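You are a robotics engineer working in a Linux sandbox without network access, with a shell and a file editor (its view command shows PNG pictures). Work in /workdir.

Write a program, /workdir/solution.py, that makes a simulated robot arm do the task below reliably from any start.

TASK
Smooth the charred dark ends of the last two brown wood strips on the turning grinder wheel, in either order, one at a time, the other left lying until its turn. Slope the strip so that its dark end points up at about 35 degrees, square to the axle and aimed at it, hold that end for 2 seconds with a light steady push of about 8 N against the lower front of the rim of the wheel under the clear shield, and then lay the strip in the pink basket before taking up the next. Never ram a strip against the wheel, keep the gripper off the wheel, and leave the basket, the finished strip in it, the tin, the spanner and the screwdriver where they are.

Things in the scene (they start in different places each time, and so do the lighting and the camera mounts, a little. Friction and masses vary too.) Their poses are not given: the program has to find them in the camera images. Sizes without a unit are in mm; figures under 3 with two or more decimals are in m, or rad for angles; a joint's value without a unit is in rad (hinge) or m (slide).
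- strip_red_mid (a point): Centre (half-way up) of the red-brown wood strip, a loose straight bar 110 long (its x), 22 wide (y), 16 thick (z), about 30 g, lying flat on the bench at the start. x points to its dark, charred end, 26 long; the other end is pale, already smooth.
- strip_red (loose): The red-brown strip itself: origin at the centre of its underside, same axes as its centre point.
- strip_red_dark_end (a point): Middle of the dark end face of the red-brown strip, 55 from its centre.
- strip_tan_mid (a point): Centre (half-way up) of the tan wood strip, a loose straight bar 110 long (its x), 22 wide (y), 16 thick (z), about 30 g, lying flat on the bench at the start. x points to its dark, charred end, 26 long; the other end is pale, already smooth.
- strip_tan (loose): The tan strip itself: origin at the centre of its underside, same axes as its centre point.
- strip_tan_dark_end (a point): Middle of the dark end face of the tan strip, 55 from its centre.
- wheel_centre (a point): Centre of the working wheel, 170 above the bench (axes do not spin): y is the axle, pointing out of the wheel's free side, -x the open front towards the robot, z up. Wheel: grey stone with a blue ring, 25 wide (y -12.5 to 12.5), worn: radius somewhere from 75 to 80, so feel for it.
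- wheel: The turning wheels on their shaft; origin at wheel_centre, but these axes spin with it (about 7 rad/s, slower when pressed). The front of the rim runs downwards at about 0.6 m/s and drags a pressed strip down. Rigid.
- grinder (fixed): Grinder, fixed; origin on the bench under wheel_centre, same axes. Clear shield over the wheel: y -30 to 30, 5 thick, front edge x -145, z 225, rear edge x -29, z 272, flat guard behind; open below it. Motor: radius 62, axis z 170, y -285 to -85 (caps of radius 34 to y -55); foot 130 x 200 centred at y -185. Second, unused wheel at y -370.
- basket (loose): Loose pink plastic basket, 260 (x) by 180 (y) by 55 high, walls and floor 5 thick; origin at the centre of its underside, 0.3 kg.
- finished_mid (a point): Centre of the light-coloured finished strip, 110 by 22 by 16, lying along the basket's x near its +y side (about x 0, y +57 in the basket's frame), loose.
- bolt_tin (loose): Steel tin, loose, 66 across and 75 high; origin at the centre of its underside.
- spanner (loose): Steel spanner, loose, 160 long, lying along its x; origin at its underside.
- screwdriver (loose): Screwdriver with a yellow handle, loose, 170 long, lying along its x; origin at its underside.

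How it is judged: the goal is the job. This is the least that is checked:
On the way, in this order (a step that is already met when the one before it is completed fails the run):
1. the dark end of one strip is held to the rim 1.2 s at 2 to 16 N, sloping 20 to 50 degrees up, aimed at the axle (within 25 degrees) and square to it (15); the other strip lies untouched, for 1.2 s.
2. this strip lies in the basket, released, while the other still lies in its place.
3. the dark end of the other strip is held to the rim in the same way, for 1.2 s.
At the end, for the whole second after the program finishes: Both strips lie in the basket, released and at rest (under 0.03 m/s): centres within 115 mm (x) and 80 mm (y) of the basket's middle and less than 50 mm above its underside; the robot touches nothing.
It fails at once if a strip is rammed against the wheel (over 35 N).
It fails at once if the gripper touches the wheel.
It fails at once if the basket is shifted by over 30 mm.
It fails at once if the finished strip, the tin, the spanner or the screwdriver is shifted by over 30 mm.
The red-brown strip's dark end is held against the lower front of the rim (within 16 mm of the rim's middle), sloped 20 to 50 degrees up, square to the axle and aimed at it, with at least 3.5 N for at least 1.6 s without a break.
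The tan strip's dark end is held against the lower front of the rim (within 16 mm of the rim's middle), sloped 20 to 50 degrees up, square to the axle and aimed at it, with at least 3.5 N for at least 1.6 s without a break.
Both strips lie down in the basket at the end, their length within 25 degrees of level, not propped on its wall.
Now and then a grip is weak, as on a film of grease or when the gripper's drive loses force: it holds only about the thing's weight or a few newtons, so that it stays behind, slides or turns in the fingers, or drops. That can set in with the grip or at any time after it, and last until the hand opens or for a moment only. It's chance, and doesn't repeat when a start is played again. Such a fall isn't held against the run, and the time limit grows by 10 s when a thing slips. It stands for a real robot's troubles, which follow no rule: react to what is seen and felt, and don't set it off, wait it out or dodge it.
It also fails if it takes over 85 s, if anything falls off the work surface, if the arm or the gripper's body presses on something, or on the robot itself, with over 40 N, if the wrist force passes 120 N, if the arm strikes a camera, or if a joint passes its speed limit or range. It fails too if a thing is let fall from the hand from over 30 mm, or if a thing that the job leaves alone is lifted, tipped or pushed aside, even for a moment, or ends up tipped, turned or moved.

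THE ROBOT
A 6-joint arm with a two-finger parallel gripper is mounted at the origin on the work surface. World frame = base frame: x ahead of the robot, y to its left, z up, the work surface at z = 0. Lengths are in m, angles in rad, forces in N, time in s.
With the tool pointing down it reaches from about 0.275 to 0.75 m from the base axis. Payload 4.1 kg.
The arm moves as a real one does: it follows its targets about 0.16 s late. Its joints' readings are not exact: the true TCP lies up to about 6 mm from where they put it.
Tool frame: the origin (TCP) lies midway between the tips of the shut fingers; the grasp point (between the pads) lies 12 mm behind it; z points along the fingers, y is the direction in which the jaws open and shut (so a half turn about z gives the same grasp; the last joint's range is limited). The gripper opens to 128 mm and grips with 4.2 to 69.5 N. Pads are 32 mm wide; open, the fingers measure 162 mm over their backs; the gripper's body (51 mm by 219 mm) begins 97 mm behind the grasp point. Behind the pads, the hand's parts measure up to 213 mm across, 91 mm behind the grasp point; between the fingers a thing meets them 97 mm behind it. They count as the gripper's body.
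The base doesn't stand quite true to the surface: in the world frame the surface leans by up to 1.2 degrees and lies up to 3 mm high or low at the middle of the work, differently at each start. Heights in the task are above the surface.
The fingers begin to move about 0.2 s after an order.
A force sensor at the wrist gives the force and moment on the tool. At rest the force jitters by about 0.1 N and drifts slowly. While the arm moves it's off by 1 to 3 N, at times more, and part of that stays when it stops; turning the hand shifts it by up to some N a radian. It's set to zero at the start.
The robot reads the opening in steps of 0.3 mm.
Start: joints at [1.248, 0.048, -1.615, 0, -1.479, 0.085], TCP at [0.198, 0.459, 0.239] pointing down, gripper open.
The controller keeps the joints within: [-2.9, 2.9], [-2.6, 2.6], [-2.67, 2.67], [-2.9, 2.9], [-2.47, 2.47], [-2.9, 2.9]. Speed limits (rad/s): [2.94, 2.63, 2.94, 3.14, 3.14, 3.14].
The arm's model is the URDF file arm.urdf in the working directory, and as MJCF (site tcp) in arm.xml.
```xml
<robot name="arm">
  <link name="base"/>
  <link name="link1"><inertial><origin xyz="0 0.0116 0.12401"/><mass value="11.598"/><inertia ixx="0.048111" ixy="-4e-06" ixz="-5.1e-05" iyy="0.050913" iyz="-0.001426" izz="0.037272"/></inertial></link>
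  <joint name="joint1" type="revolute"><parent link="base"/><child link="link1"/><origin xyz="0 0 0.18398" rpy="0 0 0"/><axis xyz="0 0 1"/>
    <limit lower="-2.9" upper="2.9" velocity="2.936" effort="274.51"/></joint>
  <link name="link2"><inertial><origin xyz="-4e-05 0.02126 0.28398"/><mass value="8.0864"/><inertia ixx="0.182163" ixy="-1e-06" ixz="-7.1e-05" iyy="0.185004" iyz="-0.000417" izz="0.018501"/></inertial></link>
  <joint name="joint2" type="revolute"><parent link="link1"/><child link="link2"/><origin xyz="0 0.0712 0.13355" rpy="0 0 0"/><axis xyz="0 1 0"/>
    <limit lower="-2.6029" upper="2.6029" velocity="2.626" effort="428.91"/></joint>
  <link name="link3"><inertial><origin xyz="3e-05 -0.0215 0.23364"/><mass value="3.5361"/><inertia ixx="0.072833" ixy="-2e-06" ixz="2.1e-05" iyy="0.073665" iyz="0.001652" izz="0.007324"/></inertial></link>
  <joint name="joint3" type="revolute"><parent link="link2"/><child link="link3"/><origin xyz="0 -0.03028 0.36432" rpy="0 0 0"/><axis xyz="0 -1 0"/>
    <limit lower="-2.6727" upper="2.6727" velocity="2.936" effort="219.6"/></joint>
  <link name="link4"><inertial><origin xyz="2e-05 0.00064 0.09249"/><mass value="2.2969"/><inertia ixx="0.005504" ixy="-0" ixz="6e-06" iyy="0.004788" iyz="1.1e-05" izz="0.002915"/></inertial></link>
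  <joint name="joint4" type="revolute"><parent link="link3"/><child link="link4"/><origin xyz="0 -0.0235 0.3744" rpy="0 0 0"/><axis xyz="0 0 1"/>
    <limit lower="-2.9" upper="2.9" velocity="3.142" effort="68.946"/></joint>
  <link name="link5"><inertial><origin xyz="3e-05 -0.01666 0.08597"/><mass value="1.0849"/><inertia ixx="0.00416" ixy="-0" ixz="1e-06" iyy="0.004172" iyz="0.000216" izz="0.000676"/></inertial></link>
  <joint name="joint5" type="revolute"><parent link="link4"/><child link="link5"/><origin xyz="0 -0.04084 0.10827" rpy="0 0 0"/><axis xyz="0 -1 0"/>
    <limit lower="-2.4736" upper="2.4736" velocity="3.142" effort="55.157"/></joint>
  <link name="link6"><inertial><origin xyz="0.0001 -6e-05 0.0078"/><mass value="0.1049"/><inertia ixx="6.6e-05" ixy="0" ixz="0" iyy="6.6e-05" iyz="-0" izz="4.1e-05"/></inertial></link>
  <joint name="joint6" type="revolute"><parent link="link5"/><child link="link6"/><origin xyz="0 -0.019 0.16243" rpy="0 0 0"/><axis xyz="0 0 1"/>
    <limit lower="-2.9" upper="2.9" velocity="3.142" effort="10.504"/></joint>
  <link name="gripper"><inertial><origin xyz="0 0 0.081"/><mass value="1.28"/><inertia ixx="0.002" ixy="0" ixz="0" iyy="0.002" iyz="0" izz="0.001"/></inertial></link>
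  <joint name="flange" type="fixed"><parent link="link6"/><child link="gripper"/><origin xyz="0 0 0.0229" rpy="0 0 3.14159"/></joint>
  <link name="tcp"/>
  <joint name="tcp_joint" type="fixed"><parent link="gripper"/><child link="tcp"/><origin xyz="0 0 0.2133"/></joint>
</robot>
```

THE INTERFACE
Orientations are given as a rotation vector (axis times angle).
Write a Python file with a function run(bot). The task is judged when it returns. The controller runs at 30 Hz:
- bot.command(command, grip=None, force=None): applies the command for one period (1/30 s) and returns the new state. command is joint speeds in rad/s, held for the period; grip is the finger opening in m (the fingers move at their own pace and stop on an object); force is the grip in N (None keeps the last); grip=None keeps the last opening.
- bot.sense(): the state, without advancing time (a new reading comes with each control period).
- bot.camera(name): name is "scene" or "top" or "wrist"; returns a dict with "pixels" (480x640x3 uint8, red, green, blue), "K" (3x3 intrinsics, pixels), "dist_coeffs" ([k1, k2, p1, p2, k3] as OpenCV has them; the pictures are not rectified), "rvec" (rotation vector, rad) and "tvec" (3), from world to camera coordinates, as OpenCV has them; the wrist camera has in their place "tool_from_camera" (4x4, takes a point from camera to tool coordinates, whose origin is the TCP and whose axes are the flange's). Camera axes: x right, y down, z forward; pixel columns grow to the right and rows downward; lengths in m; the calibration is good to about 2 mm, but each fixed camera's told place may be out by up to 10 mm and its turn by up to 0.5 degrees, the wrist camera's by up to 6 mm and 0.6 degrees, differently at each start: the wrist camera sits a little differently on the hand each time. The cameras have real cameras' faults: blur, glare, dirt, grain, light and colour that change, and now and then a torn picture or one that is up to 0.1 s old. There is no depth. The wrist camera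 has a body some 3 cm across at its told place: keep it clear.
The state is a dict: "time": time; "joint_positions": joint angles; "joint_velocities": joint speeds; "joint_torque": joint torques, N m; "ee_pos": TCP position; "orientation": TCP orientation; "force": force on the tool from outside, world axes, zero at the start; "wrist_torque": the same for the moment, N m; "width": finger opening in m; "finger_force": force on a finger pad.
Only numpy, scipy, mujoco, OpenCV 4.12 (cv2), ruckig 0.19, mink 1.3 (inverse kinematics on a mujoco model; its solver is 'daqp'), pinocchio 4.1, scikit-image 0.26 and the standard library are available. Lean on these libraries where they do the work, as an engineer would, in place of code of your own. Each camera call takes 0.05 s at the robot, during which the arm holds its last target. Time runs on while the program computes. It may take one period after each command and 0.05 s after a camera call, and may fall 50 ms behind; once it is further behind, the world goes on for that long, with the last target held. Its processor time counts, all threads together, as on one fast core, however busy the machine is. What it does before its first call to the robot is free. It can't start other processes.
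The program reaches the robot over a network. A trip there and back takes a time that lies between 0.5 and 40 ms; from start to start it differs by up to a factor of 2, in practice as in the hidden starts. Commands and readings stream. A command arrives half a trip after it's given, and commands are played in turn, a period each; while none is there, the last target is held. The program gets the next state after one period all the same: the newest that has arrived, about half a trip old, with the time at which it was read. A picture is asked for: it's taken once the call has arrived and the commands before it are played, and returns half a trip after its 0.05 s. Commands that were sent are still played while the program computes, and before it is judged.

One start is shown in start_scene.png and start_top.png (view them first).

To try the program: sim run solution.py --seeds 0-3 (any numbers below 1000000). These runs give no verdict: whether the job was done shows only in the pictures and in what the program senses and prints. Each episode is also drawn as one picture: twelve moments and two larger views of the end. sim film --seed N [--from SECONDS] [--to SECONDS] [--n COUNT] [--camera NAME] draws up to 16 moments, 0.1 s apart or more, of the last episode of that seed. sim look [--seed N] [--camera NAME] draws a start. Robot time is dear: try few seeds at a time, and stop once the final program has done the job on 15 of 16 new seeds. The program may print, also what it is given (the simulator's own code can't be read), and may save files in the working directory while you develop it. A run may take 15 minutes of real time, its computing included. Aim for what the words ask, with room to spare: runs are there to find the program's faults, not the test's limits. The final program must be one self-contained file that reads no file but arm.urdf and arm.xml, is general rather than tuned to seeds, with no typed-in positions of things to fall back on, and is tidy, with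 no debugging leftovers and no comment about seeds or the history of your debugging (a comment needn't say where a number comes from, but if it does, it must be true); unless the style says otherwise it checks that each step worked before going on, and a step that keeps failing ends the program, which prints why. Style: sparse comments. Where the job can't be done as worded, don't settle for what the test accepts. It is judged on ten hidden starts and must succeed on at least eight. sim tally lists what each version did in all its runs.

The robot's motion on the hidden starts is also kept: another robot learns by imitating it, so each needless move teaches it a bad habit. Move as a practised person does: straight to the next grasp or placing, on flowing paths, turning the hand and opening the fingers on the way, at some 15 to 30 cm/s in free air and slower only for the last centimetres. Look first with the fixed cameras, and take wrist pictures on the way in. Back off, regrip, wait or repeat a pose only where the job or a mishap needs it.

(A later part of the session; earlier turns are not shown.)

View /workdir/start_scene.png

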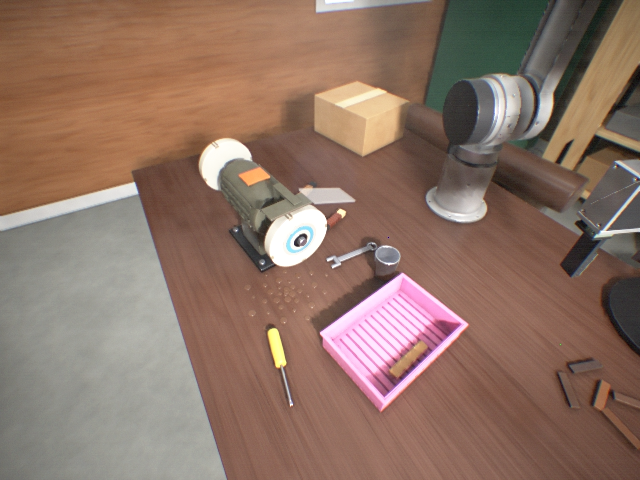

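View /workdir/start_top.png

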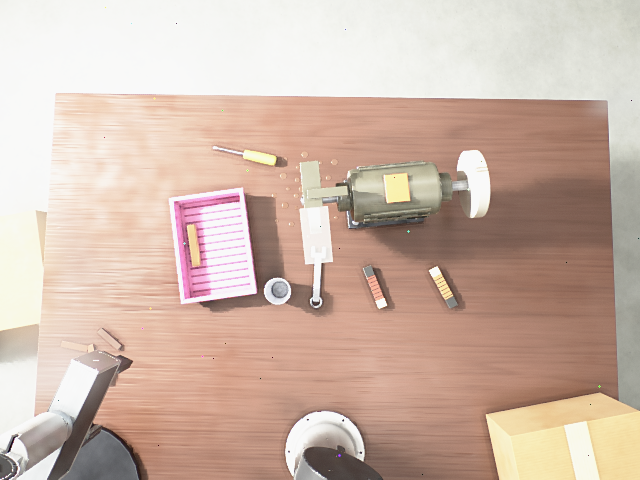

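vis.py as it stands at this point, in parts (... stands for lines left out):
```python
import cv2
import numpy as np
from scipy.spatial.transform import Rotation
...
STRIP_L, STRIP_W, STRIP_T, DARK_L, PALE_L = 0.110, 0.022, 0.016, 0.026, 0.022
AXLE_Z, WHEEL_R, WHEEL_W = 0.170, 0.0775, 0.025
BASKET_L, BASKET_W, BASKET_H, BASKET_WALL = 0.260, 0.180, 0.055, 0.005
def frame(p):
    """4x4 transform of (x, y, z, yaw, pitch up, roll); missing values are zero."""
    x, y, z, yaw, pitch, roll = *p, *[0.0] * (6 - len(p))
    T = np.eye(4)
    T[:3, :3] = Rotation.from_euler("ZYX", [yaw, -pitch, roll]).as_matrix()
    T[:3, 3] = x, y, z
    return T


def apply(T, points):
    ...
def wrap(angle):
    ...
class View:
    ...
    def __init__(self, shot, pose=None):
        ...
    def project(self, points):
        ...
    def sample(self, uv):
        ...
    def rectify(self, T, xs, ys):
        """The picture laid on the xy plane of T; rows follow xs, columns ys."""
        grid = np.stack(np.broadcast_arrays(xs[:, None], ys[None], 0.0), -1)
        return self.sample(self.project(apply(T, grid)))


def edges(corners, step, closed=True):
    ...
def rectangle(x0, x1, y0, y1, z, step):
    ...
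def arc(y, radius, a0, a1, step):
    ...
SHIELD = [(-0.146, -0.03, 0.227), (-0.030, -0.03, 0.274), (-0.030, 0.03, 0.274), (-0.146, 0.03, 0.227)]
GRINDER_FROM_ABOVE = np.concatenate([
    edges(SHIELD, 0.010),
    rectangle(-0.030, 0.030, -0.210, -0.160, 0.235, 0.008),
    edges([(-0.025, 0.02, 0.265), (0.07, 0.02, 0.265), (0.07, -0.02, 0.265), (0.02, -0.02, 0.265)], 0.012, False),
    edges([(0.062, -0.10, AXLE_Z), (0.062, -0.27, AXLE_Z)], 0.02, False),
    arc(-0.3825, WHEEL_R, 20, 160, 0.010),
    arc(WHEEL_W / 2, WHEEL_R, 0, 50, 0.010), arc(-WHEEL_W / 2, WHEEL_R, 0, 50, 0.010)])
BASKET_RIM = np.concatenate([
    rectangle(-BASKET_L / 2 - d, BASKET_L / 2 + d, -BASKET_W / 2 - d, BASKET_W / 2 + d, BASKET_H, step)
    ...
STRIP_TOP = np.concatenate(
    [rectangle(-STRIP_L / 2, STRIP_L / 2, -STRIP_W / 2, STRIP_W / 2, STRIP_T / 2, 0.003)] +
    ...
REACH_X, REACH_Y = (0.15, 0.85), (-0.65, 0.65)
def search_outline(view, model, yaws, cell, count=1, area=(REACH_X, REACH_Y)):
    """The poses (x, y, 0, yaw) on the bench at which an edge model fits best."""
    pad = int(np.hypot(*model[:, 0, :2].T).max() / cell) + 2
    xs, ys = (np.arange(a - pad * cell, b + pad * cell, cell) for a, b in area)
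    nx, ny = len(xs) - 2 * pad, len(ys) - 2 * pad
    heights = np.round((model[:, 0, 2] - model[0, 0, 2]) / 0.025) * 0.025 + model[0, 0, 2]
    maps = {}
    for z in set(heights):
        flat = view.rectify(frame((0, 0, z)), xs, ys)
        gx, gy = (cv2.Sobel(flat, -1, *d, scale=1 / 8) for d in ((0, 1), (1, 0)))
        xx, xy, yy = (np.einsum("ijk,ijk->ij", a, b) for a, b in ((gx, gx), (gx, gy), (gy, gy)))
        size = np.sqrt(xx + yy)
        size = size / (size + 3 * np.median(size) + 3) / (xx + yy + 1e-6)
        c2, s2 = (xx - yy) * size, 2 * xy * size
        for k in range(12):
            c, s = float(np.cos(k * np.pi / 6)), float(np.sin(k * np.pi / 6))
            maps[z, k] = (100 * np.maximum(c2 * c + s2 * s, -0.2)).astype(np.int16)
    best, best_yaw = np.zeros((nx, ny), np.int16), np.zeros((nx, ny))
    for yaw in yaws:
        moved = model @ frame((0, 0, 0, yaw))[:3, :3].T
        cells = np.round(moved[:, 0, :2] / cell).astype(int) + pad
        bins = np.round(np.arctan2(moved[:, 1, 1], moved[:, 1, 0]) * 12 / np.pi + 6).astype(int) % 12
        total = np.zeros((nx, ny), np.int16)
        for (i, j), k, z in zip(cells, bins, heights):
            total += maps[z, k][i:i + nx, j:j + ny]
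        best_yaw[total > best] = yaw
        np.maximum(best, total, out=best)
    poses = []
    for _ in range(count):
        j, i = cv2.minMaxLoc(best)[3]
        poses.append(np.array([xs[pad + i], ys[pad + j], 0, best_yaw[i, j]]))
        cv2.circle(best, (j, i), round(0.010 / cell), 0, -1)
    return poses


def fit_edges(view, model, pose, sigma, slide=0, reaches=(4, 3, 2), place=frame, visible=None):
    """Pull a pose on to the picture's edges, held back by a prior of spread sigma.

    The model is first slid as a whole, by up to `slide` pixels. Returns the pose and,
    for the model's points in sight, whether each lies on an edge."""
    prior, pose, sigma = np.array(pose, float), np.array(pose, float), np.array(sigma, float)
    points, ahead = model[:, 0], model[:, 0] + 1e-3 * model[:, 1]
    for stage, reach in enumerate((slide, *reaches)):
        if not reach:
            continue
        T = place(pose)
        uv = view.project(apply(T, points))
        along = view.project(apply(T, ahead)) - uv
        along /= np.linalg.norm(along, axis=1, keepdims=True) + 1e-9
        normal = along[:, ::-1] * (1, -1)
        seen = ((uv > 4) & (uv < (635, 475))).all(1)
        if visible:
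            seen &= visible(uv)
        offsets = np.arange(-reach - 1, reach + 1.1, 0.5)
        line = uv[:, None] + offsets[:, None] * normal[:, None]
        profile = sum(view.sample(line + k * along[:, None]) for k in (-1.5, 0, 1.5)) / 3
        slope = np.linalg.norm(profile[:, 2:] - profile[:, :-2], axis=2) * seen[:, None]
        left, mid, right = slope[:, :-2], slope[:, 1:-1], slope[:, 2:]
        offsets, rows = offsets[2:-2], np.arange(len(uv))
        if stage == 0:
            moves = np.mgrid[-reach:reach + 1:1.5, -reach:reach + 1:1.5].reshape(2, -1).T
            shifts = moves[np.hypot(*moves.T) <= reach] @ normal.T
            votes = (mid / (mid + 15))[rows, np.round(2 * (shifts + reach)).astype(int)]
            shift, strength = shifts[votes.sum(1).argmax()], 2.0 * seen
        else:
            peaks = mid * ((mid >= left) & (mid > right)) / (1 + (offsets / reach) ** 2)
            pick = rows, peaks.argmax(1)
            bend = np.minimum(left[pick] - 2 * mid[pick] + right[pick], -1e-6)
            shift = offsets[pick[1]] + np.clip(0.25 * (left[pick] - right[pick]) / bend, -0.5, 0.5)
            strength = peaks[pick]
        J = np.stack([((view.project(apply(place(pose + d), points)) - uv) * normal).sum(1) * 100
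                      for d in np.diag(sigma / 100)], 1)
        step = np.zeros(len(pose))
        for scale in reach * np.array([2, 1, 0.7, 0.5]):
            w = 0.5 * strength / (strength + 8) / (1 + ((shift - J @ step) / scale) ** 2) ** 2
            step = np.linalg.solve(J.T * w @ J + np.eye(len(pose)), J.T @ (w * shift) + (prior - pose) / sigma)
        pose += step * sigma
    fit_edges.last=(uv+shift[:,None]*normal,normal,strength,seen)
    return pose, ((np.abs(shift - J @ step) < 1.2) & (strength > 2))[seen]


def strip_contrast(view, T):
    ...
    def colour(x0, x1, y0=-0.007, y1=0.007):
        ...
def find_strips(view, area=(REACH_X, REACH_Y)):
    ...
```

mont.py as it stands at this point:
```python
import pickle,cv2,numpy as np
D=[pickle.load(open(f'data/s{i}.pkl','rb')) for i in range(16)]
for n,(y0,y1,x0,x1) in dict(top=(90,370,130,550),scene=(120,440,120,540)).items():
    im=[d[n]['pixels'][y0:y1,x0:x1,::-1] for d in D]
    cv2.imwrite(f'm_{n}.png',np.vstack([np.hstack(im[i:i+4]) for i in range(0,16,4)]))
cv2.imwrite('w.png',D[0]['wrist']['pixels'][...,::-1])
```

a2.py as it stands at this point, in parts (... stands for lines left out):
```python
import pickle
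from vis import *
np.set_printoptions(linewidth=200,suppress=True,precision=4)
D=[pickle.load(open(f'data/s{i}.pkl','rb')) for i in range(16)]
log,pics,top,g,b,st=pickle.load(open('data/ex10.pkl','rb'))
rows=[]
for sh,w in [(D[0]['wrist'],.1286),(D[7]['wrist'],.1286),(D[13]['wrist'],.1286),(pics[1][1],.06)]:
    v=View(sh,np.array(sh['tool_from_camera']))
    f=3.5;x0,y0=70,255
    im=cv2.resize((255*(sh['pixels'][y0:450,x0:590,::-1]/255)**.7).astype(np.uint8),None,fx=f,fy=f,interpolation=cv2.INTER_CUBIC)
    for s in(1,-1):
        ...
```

```bash
cd /workdir; cat > solution.py <<'E'
"""Smooth the dark ends of two wood strips on a grinder and lay the strips in a basket.

A pose is (x, y, z, yaw, pitch up). The hand's pose is that of the TCP, with x towards the
wrist camera and z up along the fingers. A strip's pose is that of its centre.
"""
from dataclasses import dataclass
from itertools import product

import cv2
import mink
import mujoco
import numpy as np
import ruckig
from scipy.interpolate import BPoly
from scipy.spatial.transform import Rotation

cv2.setNumThreads(1)

DT = 1 / 30
STRIP_L, STRIP_W, STRIP_T, DARK_L, PALE_L = 0.110, 0.022, 0.016, 0.026, 0.022
AXLE_Z, WHEEL_R, WHEEL_W = 0.170, 0.0775, 0.025
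BASKET_L, BASKET_W, BASKET_H, BASKET_WALL = 0.260, 0.180, 0.055, 0.005
TIN_R, TIN_H = 0.033, 0.075
REACH = (0.15, 0.85), (-0.65, 0.65)

SLOPE, PUSH, PRESS_TIME = np.radians(35), 8.0, 2.0
GRIP_FORCE, SOFT_GRIP, OPENING = 60.0, 8.0, 0.052
GRIP_OFFSET, TIP_GAP = 0.010, 0.003     # grasp behind the strip's centre, fingertips above the bench
HOVER, STAND_OFF, MARGIN = 0.070, 0.036, 0.030
FAST, SLOW, CREEP = 0.28, 0.12, 0.005
SLOTS = (-0.048, -0.031), (0.048, -0.002)   # in the basket, staggered to leave room for the fingers

DOWN = np.diag([1.0, -1.0, -1.0, 1.0])
UP = np.array([0, 0, 1.0, 0, 0])


class Failure(Exception):
    """The job cannot go on."""


class Slipped(Exception):
    """The strip is still in the hand, but not held as it must be."""


class Lost(Exception):
    """The strip is not where it was thought to be."""


# ---------------------------------------------------------------- geometry

def frame(p):
    """4x4 transform of (x, y, z, yaw, pitch up, roll); missing values are zero."""
    x, y, z, *angles = *p, *[0.0] * (6 - len(p))
    (cy, cp, cr), (sy, sp, sr) = np.cos(angles), np.sin(angles)
    return np.array([[cy * cp, -cy * sp * sr - sy * cr, -cy * sp * cr + sy * sr, x],
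                     [sy * cp, -sy * sp * sr + cy * cr, -sy * sp * cr - cy * sr, y],
                     [sp, cp * sr, cp * cr, z],
                     [0, 0, 0, 1]])


def pose_of(T):
    return np.array([*T[:3, 3], np.arctan2(T[1, 0], T[0, 0]), np.arcsin(np.clip(T[2, 0], -1, 1))])


def apply(T, points):
    return np.asarray(points) @ T[:3, :3].T + T[:3, 3]


def wrap(angle):
    return (angle + np.pi) % (2 * np.pi) - np.pi


def shifted(pose, x=0.0, y=0.0, z=0.0):
    """The pose moved along its own axes."""
    return np.r_[apply(frame(pose), (x, y, z)), pose[3:]]


def distance(a, b):
    return np.linalg.norm(a[:2] - b[:2])


@dataclass
class Strip:
    pose: np.ndarray
    width: float = STRIP_W      # STRIP_T when it lies on its side
    dropped: bool = False

    @property
    def height(self):
        return STRIP_W + STRIP_T - self.width


# ---------------------------------------------------------------- edge models

def edges(corners, step, closed=False):
    """Points along a line through the corners, each with its direction: (n, 2, 3)."""
    corners = np.array([*corners, corners[0]] if closed else corners, float)
    out = []
    for a, b in zip(corners, corners[1:]):
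        length = np.linalg.norm(b - a)
        n = max(1, round(length / step))
        out += [(a + (b - a) * (i + 1) / (n + 1), (b - a) / length) for i in range(n)]
    return np.array(out)


def rectangle(x, y, z, step):
    return edges([(x, y, z), (-x, y, z), (-x, -y, z), (x, -y, z)], step, closed=True)


def wheel_arc(y, start, stop, step):
    """Part of a wheel's edge; angles in degrees, from the front upwards."""
    a = np.arange(np.radians(start), np.radians(stop), step / WHEEL_R)
    return edges(np.c_[-WHEEL_R * np.cos(a), np.full_like(a, y), AXLE_Z + WHEEL_R * np.sin(a)], step)


def strip_edges(width):
    """The outline of a strip's top face and the borders of its two coloured ends."""
    top = (STRIP_W + STRIP_T - width) / 2
    return np.concatenate([rectangle(STRIP_L / 2, width / 2, top, 0.003)] +
                          [edges([(x, -width / 2, top), (x, width / 2, top)], 0.003)
                           for x in (STRIP_L / 2 - DARK_L, PALE_L - STRIP_L / 2)])


def finger_edges(opening):
    """The open fingers' outline as the wrist camera sees it, in tool coordinates."""
    lines = [((0.0148, 0, -0.002), (0.0148, 0.009, -0.002), 0.0015),
             ((-0.0141, 0, -0.002), (-0.0141, 0, -0.062), 0.003),
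             ((0.0168, 0.015, -0.002), (0.0168, 0.0171, -0.072), 0.0045),
             ((-0.0108, 0, -0.002), (-0.0002, 0.0058, -0.002), 0.002)]
    return np.concatenate([(edges([a, b], step) + [(0, opening / 2, 0), (0, 0, 0)]) * (1, side, 1)
                           for a, b, step in lines for side in (1, -1)])


STRIP_EDGES = {width: strip_edges(width) for width in (STRIP_W, STRIP_T)}
PALM_EDGE = edges([(0.0216, -0.02, -0.111), (0.0216, 0.05, -0.111)], 0.0035)
BASKET_RIM = np.concatenate([rectangle(BASKET_L / 2 + d, BASKET_W / 2 + d, BASKET_H, step)
                             for d, step in ((BASKET_WALL, 0.007), (-BASKET_WALL, 0.014))])
TIN_RIM = edges([(TIN_R * np.cos(a), TIN_R * np.sin(a), TIN_H) for a in np.linspace(0, 2 * np.pi, 41)], 1)
GRINDER_FROM_ABOVE = np.concatenate([
    edges([(-0.146, -0.03, 0.227), (-0.03, -0.03, 0.274), (-0.03, 0.03, 0.274), (-0.146, 0.03, 0.227)],
          0.010, closed=True),                                                              # shield
    rectangle(0.030, 0.025, 0.235, 0.008) - [(0, 0.185, 0), (0, 0, 0)],                     # label
    edges([(-0.025, 0.02, 0.265), (0.07, 0.02, 0.265), (0.07, -0.02, 0.265), (0.02, -0.02, 0.265)],
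          0.012),                                                                           # guard
    wheel_arc(-0.370 - WHEEL_W / 2, 20, 160, 0.010),
    wheel_arc(WHEEL_W / 2, 0, 50, 0.010), wheel_arc(-WHEEL_W / 2, 0, 50, 0.010)])
GRINDER_FROM_FRONT = np.concatenate([
    edges([(0.02, -0.085, 0.012), (-0.065, -0.085, 0.012)], 0.003),                         # foot
    edges([(-0.065, -0.085, 0), (-0.065, -0.2, 0)], 0.003),
    wheel_arc(WHEEL_W / 2, -25, 30, 0.002), wheel_arc(-WHEEL_W / 2, -25, 30, 0.002)])


# ---------------------------------------------------------------- vision

class View:
    """A picture, and its camera's pose in the frame in which things are sought."""

    def __init__(self, shot, pose=None):
        self.image = cv2.GaussianBlur(shot["pixels"].astype(np.float32), (0, 0), 0.8)
        self.K, self.dist = np.asarray(shot["K"]), np.asarray(shot["dist_coeffs"])
        if pose is None:
            pose = np.eye(4)
            pose[:3, :3], pose[:3, 3] = Rotation.from_rotvec(shot["rvec"]).as_matrix(), shot["tvec"]
            pose = np.linalg.inv(pose)
        self.pose = pose

    def project(self, points):
        c = (points - self.pose[:3, 3]) @ self.pose[:3, :3]
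        xy = c[..., :2] / np.maximum(c[..., 2:], 1e-3)
        r2 = np.minimum(xy[..., :1] ** 2 + xy[..., 1:] ** 2, 2.0)
        return xy * (1 + r2 * (self.dist[0] + r2 * self.dist[1])) * np.diag(self.K)[:2] + self.K[:2, 2]

    def sample(self, uv):
        return cv2.remap(self.image, uv.astype(np.float32), None, cv2.INTER_LINEAR,
                         borderMode=cv2.BORDER_REPLICATE)

    def rectify(self, T, xs, ys):
        """The picture laid on the xy plane of T; rows follow xs, columns ys."""
        grid = np.stack(np.broadcast_arrays(xs[:, None], ys[None], 0.0), -1)
        return self.sample(self.project(apply(T, grid)))


def search_outline(view, model, yaws, cell, count=1, area=REACH):
    """The level poses on the bench at which an edge model fits best."""
    pad = int(np.hypot(*model[:, 0, :2].T).max() / cell) + 2
    xs, ys = (np.arange(a - pad * cell, b + pad * cell, cell) for a, b in area)
    nx, ny = len(xs) - 2 * pad, len(ys) - 2 * pad
    heights = np.round((model[:, 0, 2] - model[0, 0, 2]) / 0.025) * 0.025 + model[0, 0, 2]
    maps = {}
    for z in set(heights):
        flat = view.rectify(frame((0, 0, z)), xs, ys)
        gx, gy = (cv2.Sobel(flat, -1, *d, scale=1 / 8) for d in ((0, 1), (1, 0)))
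        xx, xy, yy = (np.einsum("ijk,ijk->ij", a, b) for a, b in ((gx, gx), (gx, gy), (gy, gy)))
        size = np.sqrt(xx + yy)
        weight = size / (size + 3 * np.median(size) + 3) / (xx + yy + 1e-6)
        cos2, sin2 = (xx - yy) * weight, 2 * xy * weight
        for k in range(12):
            across = cos2 * float(np.cos(k * np.pi / 6)) + sin2 * float(np.sin(k * np.pi / 6))
            maps[z, k] = (100 * np.maximum(across, -0.2)).astype(np.int16)
    best, best_yaw = np.zeros((nx, ny), np.int16), np.zeros((nx, ny))
    for yaw in np.radians(yaws):
        turned = apply(frame((0, 0, 0, yaw)), model)
        cells = np.round(turned[:, 0, :2] / cell).astype(int) + pad
        bins = np.round(np.arctan2(turned[:, 1, 1], turned[:, 1, 0]) * 12 / np.pi + 6).astype(int) % 12
        total = np.zeros((nx, ny), np.int16)
        for (i, j), k, z in zip(cells, bins, heights):
            total += maps[z, k][i:i + nx, j:j + ny]
        best_yaw[total > best] = yaw
        np.maximum(best, total, out=best)
    poses = []
    for _ in range(count):
        j, i = cv2.minMaxLoc(best)[3]
        poses.append(np.array([xs[pad + i], ys[pad + j], 0, best_yaw[i, j], 0]))
        cv2.circle(best, (j, i), round(0.010 / cell), 0, -1)
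    return poses


def fit_edges(view, model, pose, sigma, slide=0, reaches=(4, 3, 2)):
    """Pull a pose on to the picture's edges, held back by a prior of spread sigma.

    The model is first slid as a whole by up to `slide` pixels. Returns the pose and the
    share of the model's points in sight that lie on an edge.
    """
    prior, pose, sigma = np.array(pose, float), np.array(pose, float), np.array(sigma) + 1e-7
    points, ahead, rows = model[:, 0], model[:, 0] + 1e-3 * model[:, 1], np.arange(len(model))
    for stage, reach in enumerate((slide, *reaches)):
        if not reach:
            continue
        uv = view.project(apply(frame(pose), points))
        along = view.project(apply(frame(pose), ahead)) - uv
        along /= np.linalg.norm(along, axis=1, keepdims=True) + 1e-9
        normal = along[:, ::-1] * (1, -1)
        seen = ((uv > 4) & (uv < (635, 475))).all(1)
        offsets = np.arange(-reach - 1, reach + 1.1, 0.5)
        line = uv[:, None] + offsets[:, None] * normal[:, None]
        profile = sum(view.sample(line + k * along[:, None]) for k in (-1.5, 0, 1.5)) / 3
        slope = np.linalg.norm(profile[:, 2:] - profile[:, :-2], axis=2) * seen[:, None]
        left, mid, right, offsets = slope[:, :-2], slope[:, 1:-1], slope[:, 2:], offsets[2:-2]
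        if stage == 0:
            moves = np.mgrid[-reach:reach + 1:1.5, -reach:reach + 1:1.5].reshape(2, -1).T
            shifts = moves[np.hypot(*moves.T) <= reach] @ normal.T
            votes = (mid / (mid + 15))[rows, np.round(2 * (shifts + reach)).astype(int)]
            shift, strength = shifts[votes.sum(1).argmax()], 2.0 * seen
        else:
            peaks = mid * ((mid >= left) & (mid > right)) / (1 + (offsets / reach) ** 2)
            pick = rows, peaks.argmax(1)
            bend = np.minimum(left[pick] - 2 * mid[pick] + right[pick], -1e-6)
            shift = offsets[pick[1]] + np.clip(0.25 * (left[pick] - right[pick]) / bend, -0.5, 0.5)
            strength = peaks[pick]
        J = np.stack([((view.project(apply(frame(pose + d), points)) - uv) * normal).sum(1) * 100
                      for d in np.diag(sigma / 100)], 1)
        step = np.zeros(len(pose))
        for scale in reach * np.array([2, 1, 0.7, 0.5]):
            w = 0.5 * strength / (strength + 8) / (1 + ((shift - J @ step) / scale) ** 2) ** 2
            step = np.linalg.solve(J.T * w @ J + np.eye(len(pose)), J.T @ (w * shift) + (prior - pose) / sigma)
        pose += step * sigma
    hits = (np.abs(shift - J @ step) < 1.2) & (strength > 2)
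    return pose, hits.sum() / max(seen.sum(), len(model) / 3)


def strip_contrast(view, strip):
    """How clearly a pale end, a brown middle and a dark end show; 0 or less if they do not."""
    top = frame(strip.pose) @ frame((0, 0, strip.height / 2))

    def colour(x0, x1, y=0.0):
        patch = view.rectify(top, np.linspace(x0, x1, 6), y + np.linspace(-0.005, 0.005, 4))
        return np.median(patch.reshape(-1, 3), axis=0)

    pale, middle, dark = colour(-0.051, -0.037), colour(-0.028, 0.024), colour(0.033, 0.051)
    beside = max(np.linalg.norm(pale - colour(-0.051, -0.037, y)) for y in (-0.02, 0.02))
    return min(pale[1] - middle[1], beside, middle[0] - dark[0], 2 * (middle[0] - middle[2] - dark[0] + dark[2]))


def find_strips(view, area=REACH, widths=(STRIP_W,), sigma=(0.005, 0.005, 0.001, 0.1, 0)):
    """The strips with a dark end that lie in the area, the clearest first."""
    found = []
    for width in widths:
        model = STRIP_EDGES[width]
        rise = model[0, 0, 2]
        for guess in search_outline(view, model + [(0, 0, rise), (0, 0, 0)], range(0, 180, 5), 0.003, 30, area):
            for turn in (0, -np.pi):
                strip = Strip(guess + (0, 0, rise, turn, 0), width)
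                if strip_contrast(view, strip) > 0:
                    strip.pose, hits = fit_edges(view, model, strip.pose, sigma, reaches=(4, 3, 2, 2))
                    contrast = strip_contrast(view, strip)
                    if contrast > 8 and hits > 0.6:
                        found.append((hits * contrast / (contrast + 10), strip))
    strips = []
    for _, strip in sorted(found, key=lambda f: -f[0]):
        if all(abs(apply(np.linalg.inv(frame(s.pose)), strip.pose[:3])[:2] / (0.09, 0.015)).max() > 1 for s in strips):
            strips.append(strip)
    return strips


def find_thing(view, model, yaws):
    """The pose of a thing that stands on the bench, or None."""
    guess, = search_outline(view, model, yaws, 0.004)
    pose, hits = fit_edges(view, model, guess, (0.01, 0.01, 0.003, 0.05, 0))
    return pose * (1, 1, 0, 1, 1) if hits > 0.55 else None


def yellowness(view, basket):
    """How much a yellow bar stands out along the basket's +y side."""
    patch = view.rectify(frame(basket) @ frame((0, 0, BASKET_WALL + STRIP_T)),
                         np.linspace(-0.04, 0.04, 12), np.linspace(0.04, 0.075, 10))
    return np.median(patch[..., 1] - patch[..., 2], axis=0).max()


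# ---------------------------------------------------------------- planning

def heading(poses):
    """The first joint's angle that puts the wrist behind the hand's pose, and the wrist's distance from the shoulder."""
    x, y, z, yaw, pitch = np.transpose(poses)
    back = 0.3986 * np.sin(pitch)
    x, y, z = x - back * np.cos(yaw), y - back * np.sin(yaw), z + 0.3986 * np.cos(pitch)
    out = np.sqrt(np.maximum(x * x + y * y - 0.0424 ** 2, 1e-6))
    return np.arctan2(y, x) + np.arctan2(0.0424, out), np.hypot(out, z - 0.3175)


def turnable(poses, unwind=False):
    """The poses with their yaw kept within the last joint's range."""
    poses = np.array(poses, float)
    ahead = heading(poses)[0]
    twist = poses[..., 3] - ahead
    poses[..., 3] = ahead + np.clip(wrap(twist) if unwind else twist, -2.85, 2.85)
    return poses


def curve(points, count):
    """Poses along a Bezier curve, and the distance along it, in which turning counts too."""
    poses = turnable(BPoly(np.array(points)[:, None], [0, 1])(np.linspace(0, 1, count)))
    steps = np.linalg.norm(np.diff(poses, axis=0) * (1, 1, 1, 0.12, 0.25), axis=1)
    return poses, np.r_[0, np.cumsum(steps + 1e-9)]


class Obstacles:
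    """Clearances between the hand and the things it must not touch."""

    XML = """<mujoco><default><geom margin="{margin}"/>
      <default class="hand"><geom contype="1" conaffinity="0"/></default>
      <default class="thing"><geom contype="0" conaffinity="1"/></default></default><worldbody>
      <body mocap="true" childclass="thing">
        <geom type="box" pos="-0.087 0 0.2485" size="0.0635 0.03 0.003" euler="0 -22.06 0"/>
        <geom type="box" pos="0.02 -0.03 0.26" size="0.05 0.055 0.015"/>
        <geom type="cylinder" fromto="0 -0.0125 0.17 0 0.0125 0.17" size="0.08"/>
        <geom type="cylinder" fromto="0 -0.3825 0.17 0 -0.3575 0.17" size="0.08"/>
        <geom type="cylinder" fromto="0 -0.285 0.17 0 -0.085 0.17" size="0.065"/>
        <geom type="cylinder" fromto="0 -0.36 0.17 0 0.03 0.17" size="0.034"/>
        <geom type="box" pos="0 -0.185 0.06" size="0.065 0.1 0.06"/></body>
      <body mocap="true" childclass="thing">
        <geom type="box" pos="0 0.09 0.0275" size="0.135 0.005 0.0275"/>
        <geom type="box" pos="0 -0.09 0.0275" size="0.135 0.005 0.0275"/>
        <geom type="box" pos="0.13 0 0.0275" size="0.005 0.095 0.0275"/>
        <geom type="box" pos="-0.13 0 0.0275" size="0.005 0.095 0.0275"/></body>
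      <body mocap="true" childclass="thing"><geom type="cylinder" pos="0 0 0.0375" size="0.033 0.0375"/></body>
      <body mocap="true" childclass="thing"><geom type="box" size="0.055 0.011 0.008"/></body>
      <body childclass="hand"><freejoint/>
        <geom name="fingers" type="box" pos="0 0 0.055" size="0.017 0.043 0.055"/>
        <geom name="load" type="capsule" fromto="-0.04 0 0.005 0.06 0 0.005" size="0.011"/>
        <geom type="box" pos="0 0 0.153" size="0.0255 0.11 0.05"/>
        <geom type="cylinder" pos="0 0 0.3" size="0.045 0.1"/>
        <geom type="sphere" pos="0.083 -0.0145 0.194" size="0.02"/></body>
    </worldbody></mujoco>"""

    def __init__(self):
        self.model = mujoco.MjModel.from_xml_string(self.XML.format(margin=MARGIN))
        self.data = mujoco.MjData(self.model)

    def arrange(self, things, opening, loaded):
        """things: poses of the grinder, the basket, the tin and the waiting strip; None if absent."""
        for i, pose in enumerate(things):
            T = frame((0, 0, -1) if pose is None else pose)
            self.data.mocap_pos[i] = T[:3, 3]
            mujoco.mju_mat2Quat(self.data.mocap_quat[i], T[:3, :3].ravel())
        self.model.geom("fingers").size[1] = opening / 2 + 0.017
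        self.model.geom("load").contype = int(loaded)

    def clearance(self, pose):
        T = frame(pose)
        self.data.qpos[:3] = T[:3, 3]
        mujoco.mju_mat2Quat(self.data.qpos[3:], T[:3, :3].ravel())
        mujoco.mj_kinematics(self.model, self.data)
        mujoco.mj_collision(self.model, self.data)
        return self.data.contact.dist.min(initial=MARGIN)

    def route(self, start, leave, goal, arrive, bench):
        """Control points of a short curve that keeps clear, bowed upwards and towards the base as needed."""
        a, b = start + leave, goal + arrive
        middles = [np.r_[(a + (b - a) * f)[:3], (a + (b - a) * turn)[3:]] for f, turn in ((0.33, 0.4), (0.67, 0.9))]
        bows = [np.array([-back, 0, up, 0, 0]) for back, up in product((0, 0.05, 0.11, 0.19), repeat=2)]
        options = [[start, a, middles[0] + p, middles[1] + q, b, goal] for p, q in product(bows, bows)]
        basis = BPoly(np.eye(6)[:, None], [0, 1])(np.linspace(0, 1, 32))
        paths = turnable((basis @ np.array(options)).reshape(-1, 5)).reshape(len(options), -1, 5)
        lengths = np.linalg.norm(np.diff(paths[..., :3], axis=1), axis=2).sum(1)
        ends = [(end, self.clearance(end), heading(end)[1]) for end in (start, goal)]
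        best, worst_at = (-np.inf, None), 16
        for k in np.argsort(lengths):
            path = paths[k]
            room, height, stretch = MARGIN, bench + 0.06, 0.24
            for end, end_room, end_stretch in ends:
                away = np.linalg.norm(path[:, :2] - end[:2], axis=1)
                room = np.minimum(room, end_room + 0.2 * away)
                height = np.minimum(height, end[2] + 0.8 * away)
                stretch = min(stretch, end_stretch)
            slack = min((path[:, 2] - height).min(), (heading(path)[1] - stretch).min())
            for i in [worst_at, *range(len(path))]:
                if slack <= best[0]:
                    break
                spare = self.clearance(path[i]) - room[i]
                if spare < slack:
                    slack, worst_at = spare, i
            if slack > -0.003:
                return options[k]
            if slack > best[0]:
                best = slack, options[k]
        if best[0] < -0.012:
            raise Failure("no clear path for the hand")
        return best[1]


# ---------------------------------------------------------------- the arm

class Arm:
    MAX_SPEEDS = 0.85 * np.array([2.94, 2.63, 2.94, 3.14, 3.14, 3.14])
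    PICTURE_AGE = 0.03

    def __init__(self, bot):
        model = mujoco.MjModel.from_xml_path("arm.xml")
        self.ik, self.fk = mink.Configuration(model), mink.Configuration(model)
        self.task = mink.FrameTask("tcp", "site", position_cost=1.0, orientation_cost=0.2)
        self.limits = [mink.ConfigurationLimit(model, min_distance_from_limits=0.015)]
        self.bot, self.state = bot, bot.sense()
        self.target = np.array(self.state["joint_positions"])
        self.pose, self.speed = turnable(pose_of(self.hand_frame(self.target)), unwind=True), 0.0
        self.grip, self.grip_force = None, GRIP_FORCE
        self.forces = [self.state["force"]]
        self.camera_in_hand = None

    def hand_frame(self, q):
        self.fk.update(q)
        return self.fk.get_transform_frame_to_world("tcp", "site").as_matrix() @ DOWN

    def step(self, pose):
        self.task.set_target(mink.SE3.from_matrix(frame(pose) @ DOWN))
        self.ik.update(self.target)
        for _ in range(2):
            self.ik.integrate_inplace(mink.solve_ik(self.ik, [self.task], 1, "daqp", 1e-7, limits=self.limits), 1)
        speeds = (self.ik.q - self.target) / DT
        speeds /= max(1, np.abs(speeds / self.MAX_SPEEDS).max())
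        self.state = self.bot.command(speeds, self.grip, self.grip_force)
        self.target, self.pose = self.target + speeds * DT, pose
        self.forces.append(self.state["force"])

    def wait(self, seconds, until=lambda: False):
        self.speed = 0.0
        for _ in range(round(seconds / DT)):
            if until():
                return True
            self.step(self.pose)
        return until()

    def follow(self, points, speed, end_speed=0.0, stop=lambda: False):
        """Run along a Bezier curve; brakes and returns False once stop() holds."""
        poses, along = curve(points, 120)
        timing, wish, now = ruckig.Ruckig(1, DT), ruckig.InputParameter(1), ruckig.OutputParameter(1)
        wish.current_velocity = [min(self.speed, np.sqrt(0.4 * along[-1]))]
        wish.target_position, wish.target_velocity = [along[-1]], [min(end_speed, np.sqrt(0.4 * along[-1]))]
        wish.max_velocity, wish.max_acceleration, wish.max_jerk = [speed], [0.8], [6.0]
        stopped, result = False, ruckig.Result.Working
        while result == ruckig.Result.Working:
            if not stopped and stop():
                stopped = True
                wish.control_interface, wish.target_velocity = ruckig.ControlInterface.Velocity, [0.0]
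            result = timing.update(wish, now)
            now.pass_to_input(wish)
            self.step(np.array([np.interp(now.new_position[0], along, column) for column in poses.T]))
        self.speed = wish.target_velocity[0]
        return not stopped

    def glide(self, goal, axis, speed, end_speed=0.0, stop=lambda: False):
        """Go on along the axis to the goal, taking up any sideways correction on the way."""
        run = np.r_[axis * (axis @ (goal - self.pose)[:3]), 0, 0]
        return self.follow([self.pose, self.pose + run / 4, goal - run / 2, goal], speed, end_speed, stop)

    def force(self):
        return np.mean(self.forces[-2:], axis=0)

    def free_force(self):
        """The sensor's offset, from the last moments in free air."""
        return np.median(self.forces[-10:], axis=0)

    def calibrate_camera(self):
        """Find how the wrist camera sits on the hand from its picture of the open fingers."""
        sigma = (0.003, 0.003, 0.003, 0.005, 0.005, 0.005)
        fingers = finger_edges(self.state["width"])
        for _ in range(5):
            shot = self.bot.camera("wrist")
            told = np.array(shot["tool_from_camera"])
            centred = frame(-told[:3, 3])
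            view = View(shot, centred @ told)
            model = np.concatenate([fingers, PALM_EDGE]) - [told[:3, 3], (0, 0, 0)]
            error, _ = fit_edges(view, model[:len(fingers)], np.zeros(6), sigma, 22, (5, 3))
            error, hits = fit_edges(view, model, error, sigma, reaches=(8, 4, 3, 2))
            if hits > 0.75 and np.abs(error[:3]).max() < 0.011:
                self.camera_in_hand = DOWN @ np.linalg.inv(frame(error) @ centred) @ view.pose
                return
        raise Failure("the wrist camera does not show the fingers")

    def look(self):
        """A wrist picture, placed in the world, and the hand's frame at that moment."""
        shot = self.bot.camera("wrist")
        self.state = self.bot.sense()
        hand = self.hand_frame(self.state["joint_positions"] - self.PICTURE_AGE * self.state["joint_velocities"])
        return View(shot, hand @ self.camera_in_hand), hand

    def look_fixed(self, name, count=1):
        shots = [self.bot.camera(name) for _ in range(count)]
        return View({**shots[0], "pixels": sum(s["pixels"].astype(np.float32) for s in shots) / count})


# ---------------------------------------------------------------- the job

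class Job:
    def __init__(self, bot):
        self.obstacles = Obstacles()
        self.arm = Arm(bot)
        self.start = self.arm.pose
        self.grinder = self.basket = self.tin = self.top_error = None
        self.waiting, self.laid = [], []
        self.bench = 0.0
        self.held = None        # a Strip, with its pose in the hand's frame
        self.leave = 0 * UP     # the way out of the hand's present place
        self.smoothed = False

    def run(self):
        self.arm.calibrate_camera()
        self.survey()
        for number, slot in enumerate(SLOTS, 1):
            self.do_strip(self.waiting.pop(0), slot)
            print(f"strip {number} is smoothed and lies in the basket")
        self.arm.follow([self.arm.pose, self.arm.pose + 0.09 * UP], FAST)

    def do_strip(self, strip, slot):
        home, self.smoothed = strip.pose.copy(), False
        for _ in range(6):
            try:
                try:
                    self.pick(strip)
                    if not self.smoothed:
                        self.smooth()
                    strip = self.lay_in_basket(slot)
                except Slipped as trouble:
                    print(f"{trouble}: putting the strip down for a new grip")
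                    strip = self.put_back(home)
            except Lost as trouble:
                print(f"{trouble}: looking for the strip")
                strip = self.find_again()
            if self.smoothed and self.lies_in_basket(strip):
                self.laid.append(strip)
                return
        raise Failure("the strip keeps getting away")

    # -- finding things

    def survey(self):
        for count in (3, 6, 9):
            top = self.arm.look_fixed("top", count)
            self.grinder = find_thing(top, GRINDER_FROM_ABOVE, range(-50, 51, 2))
            self.basket = find_thing(top, BASKET_RIM, np.arange(-90, 90, 2.5))
            if self.grinder is None or self.basket is None:
                continue
            self.waiting = [s for s in find_strips(top) if not self.over_basket(s.pose, 0.03)][:2]
            if len(self.waiting) == 2:
                break
        else:
            raise Failure("the top camera does not show the grinder, the basket and two strips")
        self.tin = find_thing(top, TIN_RIM, [0])
        self.waiting.sort(key=lambda strip: distance(strip.pose, self.grinder))
        views = top, self.arm.look_fixed("scene")
        self.basket = max((self.basket, self.basket + (0, 0, 0, np.pi, 0)),
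                          key=lambda basket: sum(yellowness(view, basket) for view in views))

    def align_survey(self, error):
        """Move all that the top camera found by its error at the first strip."""
        self.top_error = error * (1, 1, 1, 0, 0)
        self.bench = error[2]
        for pose in (self.grinder, self.basket, self.tin, *(strip.pose for strip in self.waiting)):
            if pose is not None:
                pose += self.top_error

    def over_basket(self, pose, extra=0.0):
        x, y, _ = apply(np.linalg.inv(frame(self.basket)), pose[:3])
        return abs(x) < BASKET_L / 2 + extra and abs(y) < BASKET_W / 2 + extra

    def lies_in_basket(self, strip):
        ends = [shifted(strip.pose, x) for x in (-STRIP_L / 2, STRIP_L / 2)]
        return all(self.over_basket(end) and end[2] < self.basket[2] + 0.04 for end in ends)

    def see_lying(self, strip, slide):
        """The strip's pose in a new wrist picture, or None."""
        view, _ = self.arm.look()
        sigma = (0.01, 0.01, 0.008, 0.08, 0.15 if strip.dropped else 0)
        pose, hits = fit_edges(view, STRIP_EDGES[strip.width], strip.pose, sigma, slide, (6, 4, 2, 2))
        return pose if hits > 0.5 and strip_contrast(view, Strip(pose, strip.width)) > 0 else None

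    def see_held(self, view, hand):
        """Update the strip's pose in the hand; False if it does not sit as it did."""
        view = View({"pixels": view.image, "K": view.K, "dist_coeffs": view.dist}, np.linalg.inv(hand) @ view.pose)
        pose, hits = fit_edges(view, STRIP_EDGES[self.held.width], self.held.pose,
                               (0.004, 0.001, 0.002, 0.01, 0.04), 12)
        change = np.abs(pose - self.held.pose)
        if hits < 0.45 or change[0] > 0.005 or change[2] > 0.005 or change[4] > 0.1:
            return False
        self.held.pose = pose * (1, 0, 1, 0, 1) + self.held.pose * (0, 0, 0, 1, 0)
        return True

    def find_again(self):
        """Look for a lost strip: from where the hand is, and then with the arm out of the way."""
        arm, self.held = self.arm, None
        arm.grip, arm.grip_force = OPENING, GRIP_FORCE
        arm.wait(0.6)
        near = [(c - 0.2, c + 0.2) for c in arm.pose[:2]]
        for camera in ("wrist", "top", "aside", "top", "scene"):
            if camera == "aside":
                self.travel(self.start, 0 * UP)
                self.leave = 0 * UP
                arm.wait(0.2)
                continue
            view = arm.look()[0] if camera == "wrist" else arm.look_fixed(camera, 3)
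            if camera == "top" and self.top_error is not None:
                view.pose[:3, 3] += self.top_error[:3]
            view.pose[2, 3] -= self.bench
            for strip in find_strips(view, near if camera == "wrist" else REACH, (STRIP_W, STRIP_T),
                                     (0.01, 0.01, 0.004, 0.1, 0.1)):
                strip.pose += self.bench * UP
                strip.dropped = True
                if all(distance(strip.pose, other.pose) > 0.018 for other in self.waiting + self.laid):
                    return strip
        raise Failure("the strip is nowhere to be seen")

    # -- moving

    def arrange(self, opening):
        other = self.waiting[0].pose if self.waiting else None
        self.obstacles.arrange((self.grinder, self.basket, self.tin, other), opening, self.held is not None)

    def is_empty(self):
        return self.held is not None and self.arm.state["width"] < self.held.width - 0.006

    def check_hand(self):
        if self.is_empty():
            raise Lost("the hand is empty")

    def travel(self, goal, arrive, end_speed=0.0):
        self.arrange(OPENING if self.held is None else STRIP_W)
        points = self.obstacles.route(self.arm.pose, self.leave, goal, arrive, self.bench)
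        self.leave = 0 * UP
        self.arm.follow(points, FAST, end_speed, self.is_empty)
        self.check_hand()

    def hand_for(self, strip_pose):
        """The hand's pose that brings the held strip to a pose."""
        return turnable(pose_of(frame(strip_pose) @ np.linalg.inv(frame(self.held.pose))), unwind=True)

    # -- picking up

    def grasp_pose(self, strip, offset, turn, lean):
        # A dropped strip may lie against the spanner, which fingertips this high pass over.
        gap = (0.008 if strip.dropped else TIP_GAP) + 0.016 * abs(np.sin(lean))
        return pose_of(frame(strip.pose) @ frame((-offset, 0, gap - strip.height / 2, turn, lean)))

    def choose_grasp(self, strip):
        """The plainest (offset, turn, lean) that leaves room for the hand, and the opening for it."""
        plain = [(offset, 0, 0) for offset in (GRIP_OFFSET, 0.019, 0.028)]
        awkward = [(offset, turn, np.radians(lean)) for lean in (0, 15, -15, 28, -28, 40, -40)
                   for offset in (0, 0.02, -0.02, 0.038, -0.038) for turn in (0, np.pi)]
        opening = strip.width + 0.02 if strip.dropped else OPENING
        self.arrange(opening)
        rooms = {}
        for options, enough in ((plain, 0.02), (plain, 0.012), (awkward, 0.012), (plain + awkward, 0.003)):
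            for grasp in options:
                if grasp not in rooms:
                    pose = turnable(self.grasp_pose(strip, *grasp), unwind=True)
                    way_in = [shifted(pose, z=z) for z in np.linspace(0, HOVER, 6)]
                    reachable = heading(way_in)[1].min() > 0.235
                    rooms[grasp] = min(map(self.obstacles.clearance, way_in)) if reachable else -1
                if rooms[grasp] >= enough:
                    return grasp, opening
        raise Failure("there is no room for the hand at the strip")

    def pick(self, strip):
        arm = self.arm
        grasp, opening = self.choose_grasp(strip)
        planned = turnable(self.grasp_pose(strip, *grasp), unwind=True)
        axis = frame(planned)[:3, 2]

        def goal(height=0.0):
            # Where the last joint cannot turn far enough, the closing pads square the strip up.
            pose = self.grasp_pose(strip, *grasp)
            pose[3] = planned[3] + wrap(pose[3] - planned[3])
            return turnable(pose + np.r_[axis * height, 0, 0])

        surveyed = strip.pose
        if distance(arm.pose, planned) < 0.02 and arm.pose[2] < planned[2] + HOVER:
            arm.grip, first = opening, strip.pose
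        else:
            self.travel_open(goal(HOVER), np.r_[axis * 0.05, 0, 0], opening)
            first = self.see_lying(strip, 36)
            if first is not None:
                strip.pose = first
            arm.glide(goal(0.028), axis, SLOW, 0.04)
        self.leave = np.r_[axis * 0.08, 0, 0]
        # A picture may be stale or torn, so two must agree.
        for _ in range(4):
            second = self.see_lying(strip, 36 if first is None else 24)
            if first is not None and second is not None and np.abs(first - second)[:3].max() < 0.003:
                break
            first = second
            arm.wait(0.1)
        else:
            raise Lost("the strip is not under the hand")
        strip.pose = second
        if self.top_error is None:
            self.align_survey(strip.pose - surveyed)
        free = arm.free_force()
        if not arm.glide(goal(), axis, 0.08, stop=lambda: (arm.force() - free) @ axis > 8):
            arm.glide(shifted(arm.pose, z=0.005), axis, 0.05)
        arm.grip, arm.grip_force = 0.0, GRIP_FORCE
        firm = arm.wait(1.0, lambda: arm.state["finger_force"] > 0.6 * GRIP_FORCE)
        width = min((STRIP_W, STRIP_T), key=lambda w: abs(w - arm.state["width"]))
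        if abs(width - arm.state["width"]) > 0.004:
            raise Lost("the fingers did not close on the strip")
        x, _, z, _, pitch = pose_of(np.linalg.inv(frame(arm.pose)) @ frame(strip.pose))
        self.held = Strip(np.array([x, 0, z, grasp[1], pitch]), width, strip.dropped)
        if not firm:
            raise Slipped("the grip is weak")

    def travel_open(self, goal, arrive, opening):
        """Travel with an empty hand, setting the fingers once they are clear of where they were."""
        arm, start = self.arm, self.arm.pose
        self.arrange(OPENING)
        points = self.obstacles.route(start, self.leave, goal, arrive, self.bench)

        def set_fingers():
            if np.linalg.norm((arm.pose - start)[:3]) > 0.07 or not self.leave.any():
                arm.grip = opening
            return False

        arm.follow(points, FAST, 0.08, set_fingers)
        arm.grip = opening

    # -- grinding

    def at_wheel(self, gap):
        """The hand's pose with the strip aimed at the axle, its dark end `gap` short of the rim."""
        aim = frame(self.grinder) @ frame((0, 0, AXLE_Z, 0, SLOPE))
        return self.hand_for(pose_of(aim @ frame((-WHEEL_R - gap - STRIP_L / 2, 0, 0))))

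    def smooth(self):
        arm, (x, _, z, turn, pitch) = self.arm, self.held.pose
        if turn or abs(pitch) > 0.1 or not 0 < x < 0.033 or z < -0.001:
            raise Slipped("this grip does not suit the wheel")
        stand_off = STAND_OFF - max(0, x - GRIP_OFFSET)
        self.travel(self.at_wheel(stand_off), np.r_[-0.04 * frame(self.grinder)[:3, 0], 0, 0], 0.04)
        self.leave = np.r_[-0.05 * frame(self.grinder)[:3, 0], 0, 0]
        self.check_at_wheel()
        axis = frame(self.at_wheel(0) + self.held.pose * (0, 0, 0, 0, 1))[:3, 0]
        try:
            steady = self.press(axis)
        finally:
            arm.glide(self.at_wheel(0.02), axis, SLOW, 0.08)
        if not steady:
            arm.glide(self.at_wheel(stand_off), axis, SLOW)
            self.check_at_wheel()
        self.smoothed = True

    def check_at_wheel(self):
        """From just before the wheel, see that the strip sits in the hand, and where the wheel is."""
        sits, grinder = False, None
        for attempt in range(3):
            view, hand = self.arm.look()
            self.check_hand()
            sits = sits or self.see_held(view, hand)
            pose, hits = fit_edges(view, GRINDER_FROM_FRONT, self.grinder, (0.005, 0.005, 0.002, 0.005, 0), 24)
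            if hits > 0.45 and np.abs(pose - self.grinder)[:3].max() < 0.015:
                grinder = pose
            if sits and grinder is not None:
                self.grinder = grinder
                return
            self.arm.wait(0.1)
        if not sits:
            raise Slipped("the strip has moved in the fingers")
        raise Failure("the wrist camera does not show the wheel")

    def press(self, axis):
        """Feel for the rim and hold the push; returns whether it held without a break."""
        arm, gap, free = self.arm, 0.0065, self.arm.free_force()

        def push():
            return (free - arm.force()) @ axis

        if not arm.glide(self.at_wheel(gap), axis, 0.06, CREEP, lambda: push() > 6 or self.is_empty()):
            gap = (self.at_wheel(0) - arm.pose)[:3] @ axis
        else:
            free = arm.free_force()
        arm.speed = 0.0
        while push() < 1.5:
            self.check_hand()
            gap -= CREEP * DT
            if gap < -0.009:
                raise Slipped("no push builds up at the rim")
            arm.step(self.at_wheel(gap))
        touch, held_for, steady = gap, 0.0, True
        arm.wait(0.17)
        for _ in range(round(3 * PRESS_TIME / DT)):
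            self.check_hand()
            gap -= np.clip(0.00025 * (PUSH - push()), -0.01, CREEP) * DT
            if gap < touch - 0.003:
                break
            arm.step(self.at_wheel(gap))
            if 0.65 * PUSH < push() < 1.5 * PUSH:
                held_for += DT
            elif held_for:
                held_for, steady = 0.0, False
            if held_for >= PRESS_TIME:
                return steady and gap > touch - 0.0015
        raise Slipped("the strip gives way at the rim")

    # -- putting down

    def level_hand_for(self, place):
        """The hand's pose, near upright, that lays the held strip along a place on a surface."""
        lean = np.clip(self.held.pose[4], -0.1, 0.1)
        hands = [self.hand_for(place + (0, 0, self.held.height / 2, turn, self.held.pose[4] - lean))
                 for turn in (0, np.pi)]
        return min(hands, key=lambda hand: abs(hand[3] - heading(hand)[0]))

    def lay_in_basket(self, slot):
        arm = self.arm
        self.travel(self.level_hand_for(shifted(self.basket, *slot, BASKET_WALL)) + (HOVER + 0.02) * UP, 0.04 * UP, 0.06)
        sits = False
        for _ in range(3):
            view, hand = arm.look()
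            self.check_hand()
            sits = sits or self.see_held(view, hand)
            pose, hits = fit_edges(view, BASKET_RIM, self.basket, (0.004, 0.006, 0.004, 0.01, 0), 18, (6, 4, 2))
            if sits and hits > 0.4:
                break
            arm.wait(0.1)
        if not sits:
            raise Slipped("the strip has moved in the fingers")
        if hits <= 0.4:
            raise Failure("the wrist camera does not show the basket")
        self.basket = pose
        return self.put_down(shifted(self.basket, *slot, BASKET_WALL), seated=abs(self.held.pose[4]) < 0.1)

    def put_back(self, home):
        """Lay the strip where it first lay, clear of the grinder."""
        place = np.r_[home[:2], self.bench, home[3], 0] + self.top_error * (1, 1, 0, 0, 0)
        ahead = apply(np.linalg.inv(frame(self.grinder)), place[:3])[0]
        place[:3] -= max(0, ahead + 0.185) * frame(self.grinder)[:3, 0]
        if self.arm.pose[2] < self.bench + 0.02 and distance(self.arm.pose, place) < 0.03 and not self.held.dropped:
            return self.release()
        self.travel(self.level_hand_for(place) + HOVER * UP, 0.03 * UP, 0.05)
        return self.put_down(place, seated=False)

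    def put_down(self, place, seated):
        """Lower the strip until it lies on the surface, and let go."""
        arm, down = self.arm, -UP[:3]
        goal = self.level_hand_for(place)
        if seated:
            arm.glide(goal + 0.0025 * UP, down, SLOW, CREEP, self.is_empty)
            self.check_hand()
            free = arm.free_force()
            arm.follow([arm.pose, goal - 0.006 * UP], CREEP, stop=lambda: arm.force()[2] - free[2] > 1.5)
        else:
            # A strip that hangs askew turns level in a soft grip as its low end meets the surface.
            goal[2] = place[2] + TIP_GAP + 0.002
            arm.glide(goal + 0.035 * UP, down, 0.05, 0.04, self.is_empty)
            self.check_hand()
            arm.grip_force, free = SOFT_GRIP, arm.free_force()
            arm.glide(goal, down, 0.04, stop=lambda: arm.force()[2] - free[2] > 15)
            self.held.pose = self.held.pose * (1, 0, 0, 1, 0) + (self.held.height / 2 - TIP_GAP - 0.002) * UP
        return self.release()

    def release(self):
        """Open the fingers and see how the strip lies."""
        arm, held = self.arm, self.held
        strip = Strip(pose_of(frame(arm.pose) @ frame(held.pose)) * (1, 1, 1, 1, 0), held.width)
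        arm.grip, self.held, self.leave = held.width + 0.014, None, 0.1 * UP
        if not arm.wait(1.0, lambda: arm.state["width"] > held.width + 0.005):
            raise Failure("the fingers do not open")
        for slide in (16, 40):
            pose = self.see_lying(strip, slide)
            if pose is not None:
                return Strip(pose, held.width)
        arm.follow([arm.pose, arm.pose + HOVER * UP], FAST)
        raise Lost("the strip does not lie between the fingers")


def run(bot):
    job = Job(bot)
    try:
        job.run()
    except Failure as reason:
        print(f"stopped: {reason}")
    job.arm.wait(0.2)
E
cat > a4.py <<'E'
import pickle,time
from solution import *
import solution as S
np.set_printoptions(linewidth=200,suppress=True,precision=4)
class Bot:
    def __init__(s,d): s.d=d; s.n=0
    def sense(s): return s.d['s']
    def camera(s,n):
        s.n+=1; return s.d[n+'2'] if n!='wrist' and s.n%2 else s.d[n]
J=[]
for i in range(16):
    j=Job(Bot(pickle.load(open(f'data/s{i}.pkl','rb'))));t=time.time()
    j.arm.calibrate_camera();j.survey();J.append(j)
    print(i,round(time.time()-t,2),j.arm.camera_in_hand[:3,3],j.grinder[:4],j.basket[:4],None if j.tin is None else j.tin[:2],[j.choose_grasp(s)[0] for s in list(j.waiting) if j.waiting.clear() is None])
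log,pics,top,g,b,st=pickle.load(open('data/ex10.pkl','rb'))
j=J[10];ims=[]
for tg,sh,s,t0 in pics:
    if tg not in('via','s35','s22','b140','b70','lifted'):continue
    H=j.arm.hand_frame(s['joint_positions']);v=View(sh,H@j.arm.camera_in_hand)
    m,p0=(BASKET_RIM,j.basket) if tg[0]=='b' else (GRINDER_FROM_FRONT,j.grinder)
    t=time.time();p,h=fit_edges(v,m,p0+(.005,-.005,.005,0,0),(.005,.005,.004,.005,0),24);t=time.time()-t
    j.held=Strip(np.array([.014,0,.005,0,0]));ok=j.see_held(v,H)
    print(tg,p,h,t,ok,j.held.pose)
    im=sh['pixels'][...,::-1].copy()
    for q in np.r_[v.project(apply(frame(p),m[:,0])),v.project(apply(H@frame(j.held.pose),STRIP_EDGES[.022][:,0]))]:cv2.circle(im,tuple(q.round().astype(int)),1,(0,255,0),-1)
    ims.append(im)
cv2.imwrite('z1.png',np.vstack([np.hstack(ims[:3]),np.hstack(ims[3:])]))
E
OMP_NUM_THREADS=1 python a4.py
```

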